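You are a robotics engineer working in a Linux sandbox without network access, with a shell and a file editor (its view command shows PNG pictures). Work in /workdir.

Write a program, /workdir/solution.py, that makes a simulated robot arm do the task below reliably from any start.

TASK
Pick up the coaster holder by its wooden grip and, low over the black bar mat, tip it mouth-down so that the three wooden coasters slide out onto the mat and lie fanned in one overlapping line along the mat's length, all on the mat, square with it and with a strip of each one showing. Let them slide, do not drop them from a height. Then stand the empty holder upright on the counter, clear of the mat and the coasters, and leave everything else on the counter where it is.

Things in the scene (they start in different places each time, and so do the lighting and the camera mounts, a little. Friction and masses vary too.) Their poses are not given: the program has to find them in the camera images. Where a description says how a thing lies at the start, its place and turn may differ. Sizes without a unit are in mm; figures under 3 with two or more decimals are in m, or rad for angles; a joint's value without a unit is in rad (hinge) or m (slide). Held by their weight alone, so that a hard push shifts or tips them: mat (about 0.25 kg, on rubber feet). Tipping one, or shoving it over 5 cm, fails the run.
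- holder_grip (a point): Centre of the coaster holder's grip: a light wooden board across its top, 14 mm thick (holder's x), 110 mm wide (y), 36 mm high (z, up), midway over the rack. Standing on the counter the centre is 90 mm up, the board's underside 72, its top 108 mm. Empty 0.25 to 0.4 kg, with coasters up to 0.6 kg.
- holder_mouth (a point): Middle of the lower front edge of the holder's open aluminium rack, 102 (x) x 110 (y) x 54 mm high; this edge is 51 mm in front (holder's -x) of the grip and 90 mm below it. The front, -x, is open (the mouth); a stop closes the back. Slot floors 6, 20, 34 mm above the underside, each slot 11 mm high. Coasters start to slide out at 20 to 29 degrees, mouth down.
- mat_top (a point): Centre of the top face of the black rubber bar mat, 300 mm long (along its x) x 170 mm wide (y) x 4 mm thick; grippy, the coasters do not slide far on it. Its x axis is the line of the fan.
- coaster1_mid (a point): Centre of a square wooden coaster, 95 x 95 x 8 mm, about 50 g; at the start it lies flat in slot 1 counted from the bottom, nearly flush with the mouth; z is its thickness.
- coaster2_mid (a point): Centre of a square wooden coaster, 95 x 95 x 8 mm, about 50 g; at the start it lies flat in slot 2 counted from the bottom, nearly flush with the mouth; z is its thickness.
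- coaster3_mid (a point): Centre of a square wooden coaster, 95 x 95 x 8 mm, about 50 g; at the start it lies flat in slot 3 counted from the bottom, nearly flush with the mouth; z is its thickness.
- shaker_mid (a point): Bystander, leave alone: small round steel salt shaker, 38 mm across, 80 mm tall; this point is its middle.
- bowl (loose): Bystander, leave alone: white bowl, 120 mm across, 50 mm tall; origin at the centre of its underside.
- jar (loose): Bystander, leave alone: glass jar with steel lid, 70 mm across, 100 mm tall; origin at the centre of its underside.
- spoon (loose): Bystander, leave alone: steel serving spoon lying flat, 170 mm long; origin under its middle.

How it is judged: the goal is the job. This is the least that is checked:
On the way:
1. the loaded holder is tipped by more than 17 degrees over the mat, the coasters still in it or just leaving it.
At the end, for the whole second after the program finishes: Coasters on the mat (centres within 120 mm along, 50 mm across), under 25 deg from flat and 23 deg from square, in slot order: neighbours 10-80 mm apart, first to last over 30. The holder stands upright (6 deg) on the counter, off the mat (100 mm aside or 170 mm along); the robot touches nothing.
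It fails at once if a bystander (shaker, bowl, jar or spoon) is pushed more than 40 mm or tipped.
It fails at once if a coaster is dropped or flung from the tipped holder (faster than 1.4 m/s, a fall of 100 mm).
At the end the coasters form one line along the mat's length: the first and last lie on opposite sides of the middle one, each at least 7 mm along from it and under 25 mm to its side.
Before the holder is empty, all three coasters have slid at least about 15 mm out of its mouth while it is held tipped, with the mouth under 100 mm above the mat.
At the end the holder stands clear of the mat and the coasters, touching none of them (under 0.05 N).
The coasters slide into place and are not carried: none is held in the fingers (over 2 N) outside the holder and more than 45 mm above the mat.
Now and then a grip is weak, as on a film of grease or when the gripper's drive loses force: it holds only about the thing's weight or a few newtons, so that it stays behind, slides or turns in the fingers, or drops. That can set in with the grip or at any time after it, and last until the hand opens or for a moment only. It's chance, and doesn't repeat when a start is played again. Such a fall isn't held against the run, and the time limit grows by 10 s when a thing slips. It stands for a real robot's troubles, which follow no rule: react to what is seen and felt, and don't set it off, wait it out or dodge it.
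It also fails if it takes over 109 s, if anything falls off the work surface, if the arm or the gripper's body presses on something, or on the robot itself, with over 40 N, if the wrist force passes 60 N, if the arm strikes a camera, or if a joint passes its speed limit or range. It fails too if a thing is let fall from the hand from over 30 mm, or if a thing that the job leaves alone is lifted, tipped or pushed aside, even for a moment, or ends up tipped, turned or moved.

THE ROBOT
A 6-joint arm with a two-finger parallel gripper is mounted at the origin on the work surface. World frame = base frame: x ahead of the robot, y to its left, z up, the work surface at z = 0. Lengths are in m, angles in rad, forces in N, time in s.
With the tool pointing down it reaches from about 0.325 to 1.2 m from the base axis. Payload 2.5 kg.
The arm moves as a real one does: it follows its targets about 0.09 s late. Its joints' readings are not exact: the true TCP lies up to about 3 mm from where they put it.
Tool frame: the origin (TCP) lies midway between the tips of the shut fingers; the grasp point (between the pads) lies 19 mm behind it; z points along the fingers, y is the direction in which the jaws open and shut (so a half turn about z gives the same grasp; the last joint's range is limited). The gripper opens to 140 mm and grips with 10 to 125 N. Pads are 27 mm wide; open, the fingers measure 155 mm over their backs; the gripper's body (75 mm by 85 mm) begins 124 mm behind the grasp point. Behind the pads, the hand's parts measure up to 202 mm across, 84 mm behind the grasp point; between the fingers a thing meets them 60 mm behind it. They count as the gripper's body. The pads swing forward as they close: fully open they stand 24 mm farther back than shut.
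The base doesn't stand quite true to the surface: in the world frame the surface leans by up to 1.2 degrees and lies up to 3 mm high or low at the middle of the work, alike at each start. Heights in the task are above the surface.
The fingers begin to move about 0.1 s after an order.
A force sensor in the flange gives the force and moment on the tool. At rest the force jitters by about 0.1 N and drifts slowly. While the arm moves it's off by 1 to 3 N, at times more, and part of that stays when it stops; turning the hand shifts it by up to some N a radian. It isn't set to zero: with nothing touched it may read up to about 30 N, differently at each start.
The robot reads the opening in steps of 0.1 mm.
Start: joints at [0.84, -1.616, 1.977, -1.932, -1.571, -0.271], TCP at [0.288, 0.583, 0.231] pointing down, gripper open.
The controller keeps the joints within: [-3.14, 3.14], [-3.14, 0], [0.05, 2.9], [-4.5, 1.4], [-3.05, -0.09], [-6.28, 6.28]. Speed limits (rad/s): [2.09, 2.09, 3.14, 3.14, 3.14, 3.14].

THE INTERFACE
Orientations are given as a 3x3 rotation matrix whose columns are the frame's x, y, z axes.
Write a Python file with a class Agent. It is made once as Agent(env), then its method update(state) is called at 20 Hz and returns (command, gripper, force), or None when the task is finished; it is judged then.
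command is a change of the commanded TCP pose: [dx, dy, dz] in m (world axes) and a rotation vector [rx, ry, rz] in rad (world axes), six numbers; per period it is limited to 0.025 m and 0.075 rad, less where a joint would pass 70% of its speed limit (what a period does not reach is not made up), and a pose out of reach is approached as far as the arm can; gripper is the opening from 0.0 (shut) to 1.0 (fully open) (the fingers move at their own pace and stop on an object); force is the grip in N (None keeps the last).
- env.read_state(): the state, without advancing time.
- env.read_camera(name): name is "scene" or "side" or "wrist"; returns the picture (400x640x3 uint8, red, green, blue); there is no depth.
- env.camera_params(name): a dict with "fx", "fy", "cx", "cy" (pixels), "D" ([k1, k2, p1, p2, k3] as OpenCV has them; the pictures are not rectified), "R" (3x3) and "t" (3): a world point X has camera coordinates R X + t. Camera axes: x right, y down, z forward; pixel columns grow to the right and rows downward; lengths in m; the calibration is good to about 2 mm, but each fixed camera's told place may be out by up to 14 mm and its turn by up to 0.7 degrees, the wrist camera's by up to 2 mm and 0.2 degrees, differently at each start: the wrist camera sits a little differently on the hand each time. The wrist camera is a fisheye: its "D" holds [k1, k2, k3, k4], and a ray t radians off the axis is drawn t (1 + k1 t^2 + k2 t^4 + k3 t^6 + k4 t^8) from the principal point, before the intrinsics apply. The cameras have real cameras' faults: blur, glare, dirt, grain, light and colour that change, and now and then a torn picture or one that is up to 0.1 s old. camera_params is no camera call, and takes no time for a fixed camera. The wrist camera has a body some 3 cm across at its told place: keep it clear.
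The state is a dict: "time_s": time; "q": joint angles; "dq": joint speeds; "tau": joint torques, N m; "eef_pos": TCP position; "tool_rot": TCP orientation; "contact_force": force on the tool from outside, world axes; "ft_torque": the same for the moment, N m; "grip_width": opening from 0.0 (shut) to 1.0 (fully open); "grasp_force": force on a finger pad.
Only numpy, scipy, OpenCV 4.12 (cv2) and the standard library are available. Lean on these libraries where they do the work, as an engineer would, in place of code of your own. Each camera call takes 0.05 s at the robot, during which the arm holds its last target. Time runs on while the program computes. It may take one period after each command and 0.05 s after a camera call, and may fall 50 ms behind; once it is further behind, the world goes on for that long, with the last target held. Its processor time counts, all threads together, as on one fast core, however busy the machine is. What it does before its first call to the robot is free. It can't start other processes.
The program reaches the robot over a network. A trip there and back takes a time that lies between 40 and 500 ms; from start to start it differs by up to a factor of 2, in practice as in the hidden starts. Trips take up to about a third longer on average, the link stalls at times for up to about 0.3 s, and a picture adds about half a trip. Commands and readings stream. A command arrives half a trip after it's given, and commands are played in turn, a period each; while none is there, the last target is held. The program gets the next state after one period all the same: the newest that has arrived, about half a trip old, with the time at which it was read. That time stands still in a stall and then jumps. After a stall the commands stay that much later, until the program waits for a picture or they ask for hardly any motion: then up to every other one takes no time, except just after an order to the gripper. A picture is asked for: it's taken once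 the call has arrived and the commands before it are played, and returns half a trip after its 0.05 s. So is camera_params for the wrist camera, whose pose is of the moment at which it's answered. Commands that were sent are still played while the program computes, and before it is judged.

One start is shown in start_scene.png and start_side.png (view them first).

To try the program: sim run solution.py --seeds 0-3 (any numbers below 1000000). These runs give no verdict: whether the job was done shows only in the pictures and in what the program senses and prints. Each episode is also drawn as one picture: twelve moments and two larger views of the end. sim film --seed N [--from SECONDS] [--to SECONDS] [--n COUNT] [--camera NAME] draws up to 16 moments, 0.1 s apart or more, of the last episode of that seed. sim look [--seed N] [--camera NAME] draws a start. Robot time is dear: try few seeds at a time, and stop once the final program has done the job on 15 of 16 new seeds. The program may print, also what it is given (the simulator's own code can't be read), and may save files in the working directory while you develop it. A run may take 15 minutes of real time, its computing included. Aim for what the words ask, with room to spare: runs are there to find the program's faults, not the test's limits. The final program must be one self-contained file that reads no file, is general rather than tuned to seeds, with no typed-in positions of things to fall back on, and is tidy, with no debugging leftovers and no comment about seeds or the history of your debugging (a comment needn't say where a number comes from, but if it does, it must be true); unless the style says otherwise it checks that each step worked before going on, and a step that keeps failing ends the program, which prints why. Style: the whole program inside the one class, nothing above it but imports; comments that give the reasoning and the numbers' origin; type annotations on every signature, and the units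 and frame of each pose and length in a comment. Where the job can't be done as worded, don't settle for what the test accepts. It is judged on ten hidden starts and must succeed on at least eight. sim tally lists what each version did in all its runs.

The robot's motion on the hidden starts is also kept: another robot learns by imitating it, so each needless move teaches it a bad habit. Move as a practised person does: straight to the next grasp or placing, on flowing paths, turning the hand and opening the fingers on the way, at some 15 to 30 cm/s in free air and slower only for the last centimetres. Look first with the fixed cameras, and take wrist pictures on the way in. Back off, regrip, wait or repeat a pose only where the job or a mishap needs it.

View /workdir/start_scene.png

View /workdir/start_side.png

```bash
cd /workdir; ls -la; sim --help; sim run --help; sim look --help; sim film --help; nproc; python3 -c "import cv2,scipy,numpy;print(cv2.__version__,scipy.__version__,numpy.__version__)"; python3 -c "import matplotlib"
```

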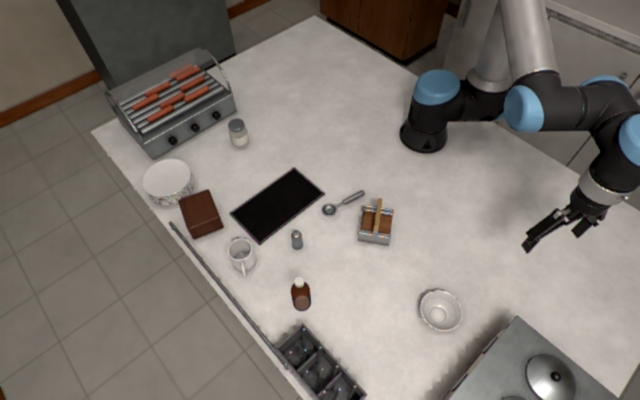

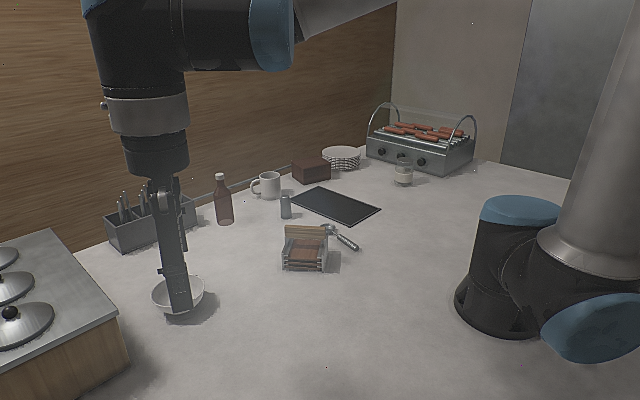

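```text
total 644
drwxr-xr-x  3 agent agent   4096 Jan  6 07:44 .
drwxr-xr-x 23 root  root    4096 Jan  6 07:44 ..
drwxr-xr-x  2 agent agent   4096 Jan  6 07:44 pics
-rw-r--r--  1 agent agent 293015 Jan  1  1970 start_scene.png
-rw-r--r--  1 agent agent 352041 Jan  1  1970 start_side.png
usage: sim [-h] {run,look,film,tally} ...

positional arguments:
  {run,look,film,tally}

options:
  -h, --help            show this help message and exit
usage: sim run [-h] [--seeds SEEDS] [--film] program

positional arguments:
  program

options:
  -h, --help     show this help message and exit
  --seeds SEEDS
  --film
usage: sim look [-h] [--seed SEED] [--camera CAMERA]

options:
  -h, --help       show this help message and exit
  --seed SEED
  --camera CAMERA
usage: sim film [-h] [--seed SEED] [--from START] [--to STOP] [--n N]
                [--camera CAMERA]

options:
  -h, --help       show this help message and exit
  --seed SEED
  --from START
  --to STOP
  --n N
  --camera CAMERA
4
4.12.0 1.16.1 2.3.5
Traceback (most recent call last):
  File "<string>", line 1, in <module>
    import matplotlib
ModuleNotFoundError: No module named 'matplotlib'
```

```bash
cd /workdir; for s in 1 2 3; do sim look --seed $s; done; sim look --seed 1 --camera wrist; ls -la pics; sim tally
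```

```text
picture: /workdir/pics/look_1.png
picture: /workdir/pics/look_2.png
picture: /workdir/pics/look_3.png
picture: /workdir/pics/look_4.png
total 1104
drwxr-xr-x 2 agent agent   4096 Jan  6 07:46 .
drwxr-xr-x 3 agent agent   4096 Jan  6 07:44 ..
-rw-r--r-- 1 agent agent 302488 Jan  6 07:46 look_1.png
-rw-r--r-- 1 agent agent 298919 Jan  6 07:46 look_2.png
-rw-r--r-- 1 agent agent 300224 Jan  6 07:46 look_3.png
-rw-r--r-- 1 agent agent 213095 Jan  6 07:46 look_4.png
no runs yet
```

View /workdir/pics/look_1.png

View /workdir/pics/look_2.png

View /workdir/pics/look_3.png

View /workdir/pics/look_4.png

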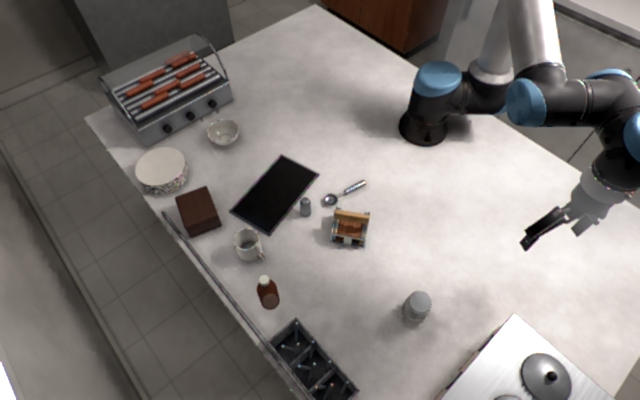

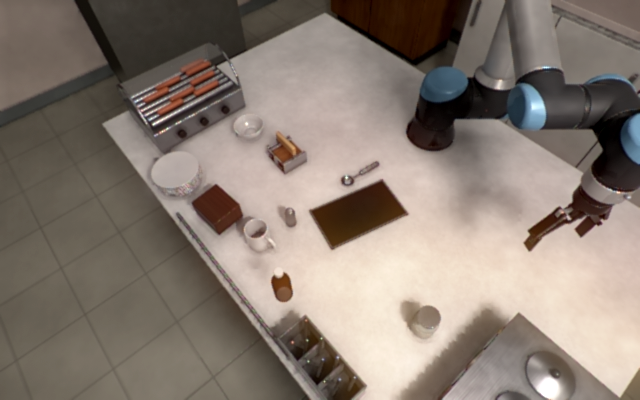

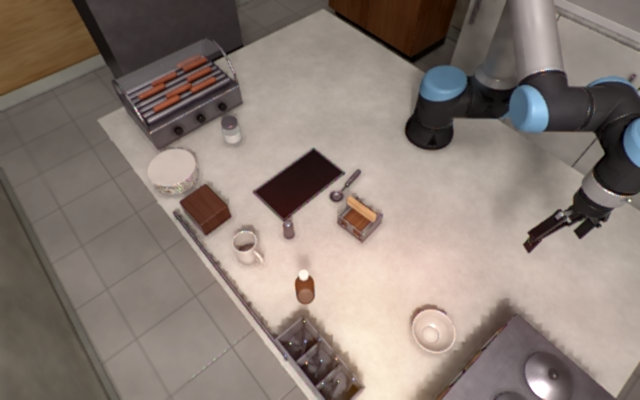

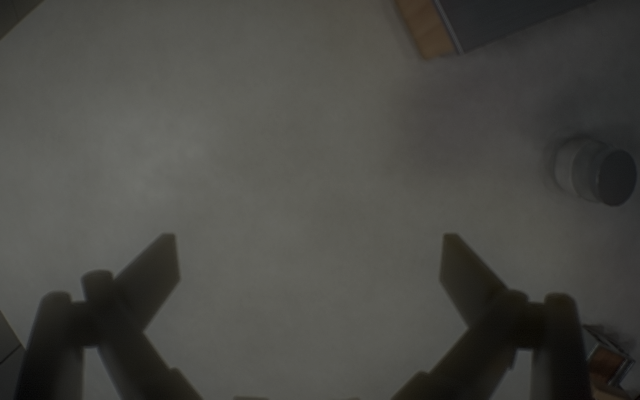

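```bash
cd /workdir; mkdir -p data dev; cat > dev/cap.py <<'E'
import numpy as np, pickle, os, time, hashlib
class Agent:
    def __init__(s, env): s.env=env
    def update(s, st):
        d={'st':st}
        for c in ('scene','side','wrist'):
            t0=s.env.read_state()['time_s']
            d[c]=[s.env.read_camera(c) for _ in range(2 if c!='wrist' else 1)]; d[c+'_p']=s.env.camera_params(c)
            print(c,t0,s.env.read_state()['time_s'])
        n=len([f for f in os.listdir('/workdir/data') if f.startswith('cap')])
        fn='/workdir/data/cap_%d.pkl'%time.time_ns()
        pickle.dump(d,open(fn,'wb')); print(fn)
        np.set_printoptions(precision=4,suppress=True)
        if n<1:
            print(st); 
            for c in ('scene','side','wrist'): print(d[c+'_p'])
        return None
E
time sim run dev/cap.py --seeds 0-1; ls data
```

```text
seed 0: ran (4.0 s)
  peaks (forces smoothed over 0.04 s; joint_speed as a share of its limit): {'wrist_N': 0.04, 'joint_speed': 0.0}
  printed:
    scene 0.0 0.8083
    side 0.8083 1.8083
    wrist 1.8083 2.5667
    /workdir/data/cap_1799221589676417375.pkl
seed 1: ran (3.72 s)
  peaks (forces smoothed over 0.04 s; joint_speed as a share of its limit): {'wrist_N': 0.04, 'joint_speed': 0.0}
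  printed:
    scene 0.0 0.7417
    side 0.7417 1.6
    wrist 1.6 2.2917
    /workdir/data/cap_1799221589056728492.pkl
    {'time_s': 0.0, 'q': array([ 0.84  , -1.6163,  1.9774, -1.9319, -1.5708, -0.271 ]), 'dq': array([-0.0003,  0.0002, -0.0013,  0.    ,  0.0011,  0.0011]), 'tau': array([  0.2407, -39.5071, -44.7781,  -4.3036,   0.068 ,   0.0347]), 'eef_pos': array([0.2885, 0.5825, 0.2312]), 'tool_rot': array([[ 0.4438,  0.8961, -0.    ],
           [ 0.8961, -0.4438,  0.    ],
           [ 0.    , -0.    , -1.    ]]), 'contact_force': array([  1.9801, -12.8731,  -5.8069]), 'ft_torque': array([-0.1335,  0.0583, -0.1678]), 'grasp_force': 0.0, 'grip_width': 1.0000928571428571}
    {'fx': 391.42, 'fy': 390.97, 'cx': 319.06, 'cy': 198.53, 'D': array([-0.0547,  0.0615,  0.0004,  0.0008, -0.0205]), 'R': array([[-0.7481,  0.6635, -0.0066],
           [ 0.5548,  0.62  , -0.5548],
           [-0.3641, -0.4187, -0.8319]]), 't': array([ 0.4076, -0.2861,  1.5193])}
    {'fx': 384.85, 'fy': 384.85, 'cx': 319.5, 'cy': 199.5, 'D': array([-0.,  0.,  0.,  0.,  0.]), 'R': array([[-0.7318, -0.6815, -0.0095],
           [-0.2836,  0.3171, -0.905 ],
           [ 0.6198, -0.6596, -0.4252]]), 't': array([0.4129, 0.2283, 0.8686])}
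    {'fx': 419.3, 'fy': 419.0, 'cx': 319.5, 'cy': 199.5, 'D': array([-0.012,  0.   ,  0.   ,  0.   ]), 'R': array([[ 0.896 , -0.444 , -0.0005],
           [-0.4311, -0.8704,  0.2378],
           [-0.106 , -0.2128, -0.9713]]), 't': array([-0.0031,  0.5991,  0.6155])}
2 run
cap_1799221589056728492.pkl
cap_1799221589676417375.pkl

real	0m4.905s
user	0m0.021s
sys	0m0.012s
```

```bash
cd /workdir; rm data/*; cat > dev/cap.py <<'E'
import numpy as np, pickle, os, time
class Agent:
    def __init__(s, env): s.env=env
    def update(s, st):
        d={'st':st}
        for c in ('scene','side'):
            d[c]=[s.env.read_camera(c) for _ in range(2 if c=='scene' else 1)]; d[c+'_p']=s.env.camera_params(c)
        fn='/workdir/data/raw_%d.pkl'%time.time_ns()
        pickle.dump(d,open(fn,'wb')); print(fn)
        return None
E
sim run dev/cap.py --seeds 0-19 > dev/cap.log; python3 - <<'E'
import re,os
t=open('dev/cap.log').read()
for s,f in re.findall(r'seed (\d+):.*?(/workdir/data/raw_\d+.pkl)',t,re.S): os.rename(f,'data/cap%s.pkl'%s)
E
head -5 dev/cap.log; ls data
cat > dev/common.py <<'E'
import numpy as np, cv2, pickle
def load(i): return pickle.load(open('/workdir/data/cap%d.pkl'%i,'rb'))
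def proj(p,X):
    X=np.asarray(X,float); sh=X.shape[:-1]; c=X.reshape(-1,3)@p['R'].T+p['t']
    x=c[:,0]/c[:,2]; y=c[:,1]/c[:,2]; r2=x*x+y*y; D=p['D']
    if len(D)==4:
        r=np.sqrt(r2)+1e-12; t=np.arctan2(np.hypot(c[:,0],c[:,1]),c[:,2]); t2=t*t
        k=t*(1+t2*(D[0]+t2*(D[1]+t2*(D[2]+t2*D[3]))))/(np.hypot(c[:,0],c[:,1])+1e-12); xd=c[:,0]*k; yd=c[:,1]*k
    else:
        k=1+r2*(D[0]+r2*(D[1]+r2*D[4])); xd=x*k+2*D[2]*x*y+D[3]*(r2+2*x*x); yd=y*k+D[2]*(r2+2*y*y)+2*D[3]*x*y
    return np.stack([p['fx']*xd+p['cx'],p['fy']*yd+p['cy']],-1).reshape(sh+(2,))
def ortho(img,p,z=0,x=(0.2,1.15),y=(-0.65,0.65),res=0.002):
    X,Y=np.meshgrid(np.arange(x[0],x[1],res),np.arange(y[1],y[0],-res))
    uv=proj(p,np.stack([X,Y,np.full_like(X,z)],-1)).astype(np.float32)
    return cv2.remap(img,uv[...,0],uv[...,1],cv2.INTER_CUBIC)
def save(n,im): cv2.imwrite('/workdir/pics/'+n+'.png',im[...,::-1] if im.ndim==3 else im)
def tile(L,n):
    L=list(L)
    while len(L)%n: L.append(np.zeros_like(L[0]))
    return np.vstack([np.hstack(L[i:i+n]) for i in range(0,len(L),n)])
E
cd dev; python3 - <<'E'
from common import *
L=[]
for i in range(20):
    d=load(i); o=ortho(d['scene'][0],d['scene_p'],res=0.0025).copy()
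    for x in np.arange(.2,1.15,.2): cv2.line(o,(int((x-.2)/.0025),0),(int((x-.2)/.0025),8),(255,0,0))
    for y in np.arange(-.6,.65,.2): cv2.line(o,(0,int((.65-y)/.0025)),(8,int((.65-y)/.0025)),(255,0,0))
    cv2.putText(o,str(i),(10,30),0,1,(255,0,0),2);L.append(o)
    print(i,-d['scene_p']['R'].T@d['scene_p']['t'],-d['side_p']['R'].T@d['side_p']['t'])
save('o1',tile(L[:10],5));save('o2',tile(L[10:],5))
E
```

View /workdir/pics/o1.png

View /workdir/pics/o2.png

```text
seed 0: ran (2.76 s)
  peaks (forces smoothed over 0.04 s; joint_speed as a share of its limit): {'wrist_N': 0.04, 'joint_speed': 0.0}
  printed:
    /workdir/data/raw_1799221606446615766.pkl
seed 1: ran (2.59 s)
cap0.pkl
cap1.pkl
cap10.pkl
cap11.pkl
cap12.pkl
cap13.pkl
cap14.pkl
cap15.pkl
cap16.pkl
cap17.pkl
cap18.pkl
cap19.pkl
cap2.pkl
cap3.pkl
cap4.pkl
cap5.pkl
cap6.pkl
cap7.pkl
cap8.pkl
cap9.pkl
0 [1.01037494 0.56286962 1.15367549] [-0.17116312  0.768187    0.56475691]
1 [1.01678175 0.54309037 1.10795767] [-0.17142401  0.78191813  0.57992748]
2 [1.02719356 0.57513209 1.13137846] [-0.17301413  0.79113136  0.60295559]
3 [1.02901395 0.56152813 1.13344701] [-0.19180924  0.79977449  0.56867433]
4 [1.02570948 0.58428277 1.13957766] [-0.15621038  0.7522505   0.59520009]
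5 [1.02058194 0.55545575 1.13636614] [-0.19283299  0.77797415  0.58980205]
6 [1.01394898 0.56367688 1.14507813] [-0.17435872  0.77655508  0.58418284]
7 [1.00262932 0.55162005 1.10974844] [-0.19164625  0.76877091  0.58999978]
8 [1.04843294 0.56618882 1.10903135] [-0.15893758  0.76608969  0.60904846]
9 [1.01312919 0.5737653  1.12243685] [-0.15960259  0.78758947  0.58451109]
10 [1.01348529 0.57475258 1.13548041] [-0.15489771  0.79459726  0.60871416]
11 [1.00372369 0.58110588 1.13230763] [-0.16174853  0.76612695  0.61609532]
12 [1.0154601  0.57503773 1.14139398] [-0.19108349  0.79232282  0.60299873]
13 [1.0307596  0.56990111 1.13868318] [-0.18477942  0.77532564  0.6026414 ]
14 [1.02693461 0.55867466 1.12824186] [-0.18109354  0.765718    0.58383429]
15 [1.00979791 0.53893961 1.11692172] [-0.1770533   0.78470862  0.59643445]
16 [1.0371749  0.56539845 1.11472123] [-0.15398613  0.75415513  0.57651875]
17 [1.02738341 0.55626592 1.13630666] [-0.18105984  0.7612552   0.57439505]
18 [1.02361529 0.56879291 1.11110854] [-0.18543593  0.78304393  0.60233598]
19 [1.03756005 0.56483663 1.12404917] [-0.17066374  0.77039748  0.59251437]
```

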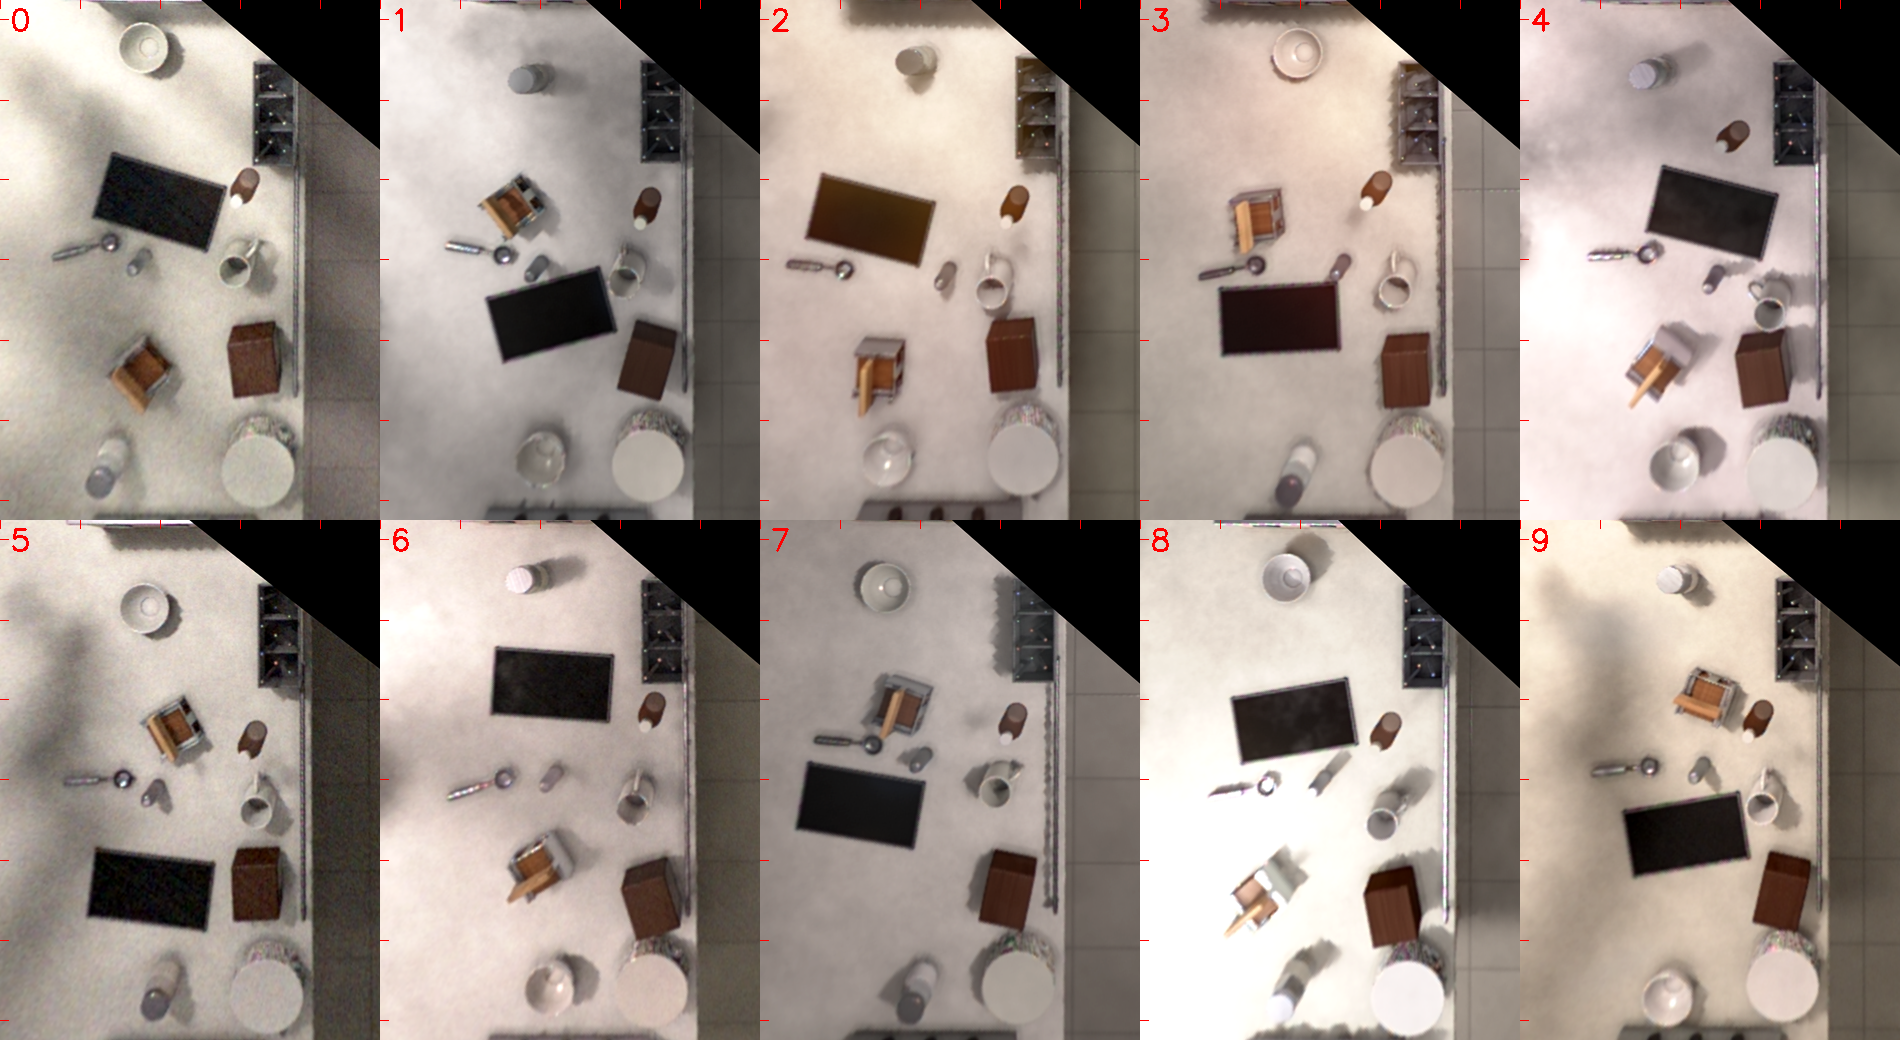

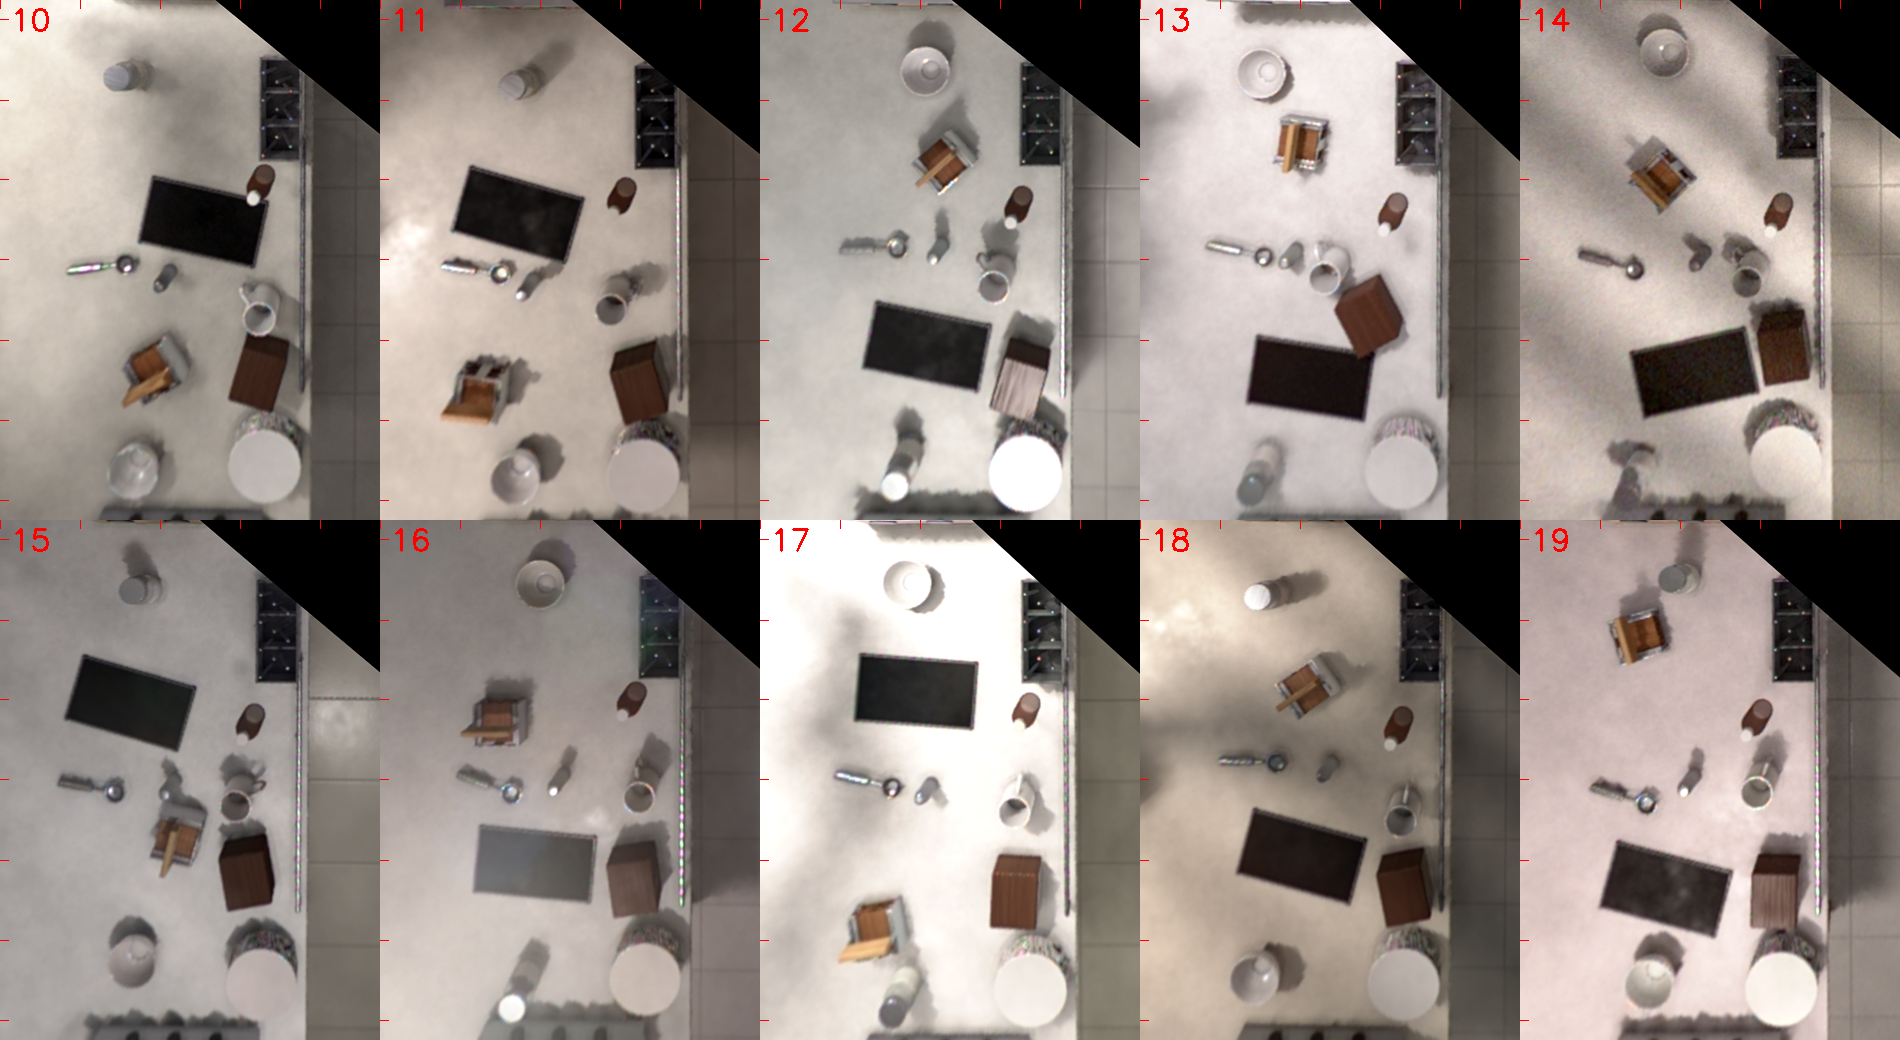

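```bash
cd /workdir/dev; cat >> common.py <<'E'
PX=[(145,372),(515,205),(880,368),(1258,215),(1660,362),(175,727),(540,865),(905,705),(1262,893),(1708,697)]
PX2=[(158,368),(482,388),(945,162),(1303,143),(1663,178),(178,838),(500,720),(877,928),(1310,685),(1642,635)]
H0=[(0.2+(u%380)*.0025+.012,.65-(v%520)*.0025+.012) for u,v in PX+PX2]
def crop(img,p,X,half,size=300):
    u,v=proj(p,X); M=np.array([[2*half/size,0,u-half],[0,2*half/size,v-half]])
    return cv2.warpAffine(img,M,(size,size),flags=cv2.INTER_CUBIC|cv2.WARP_INVERSE_MAP)
E
python3 - <<'E'
from common import *
for c in ('scene','side'):
  L=[]
  for i in range(20):
    d=load(i); o=crop(d[c][0],d[c+'_p'],[*H0[i],.05],40 if c=='scene' else 45,360).copy()
    cv2.putText(o,str(i),(10,30),0,1,(255,0,0),2);L.append(o)
  save('z'+c,tile(L,5))
E
```

View /workdir/pics/zscene.png

View /workdir/pics/zside.png

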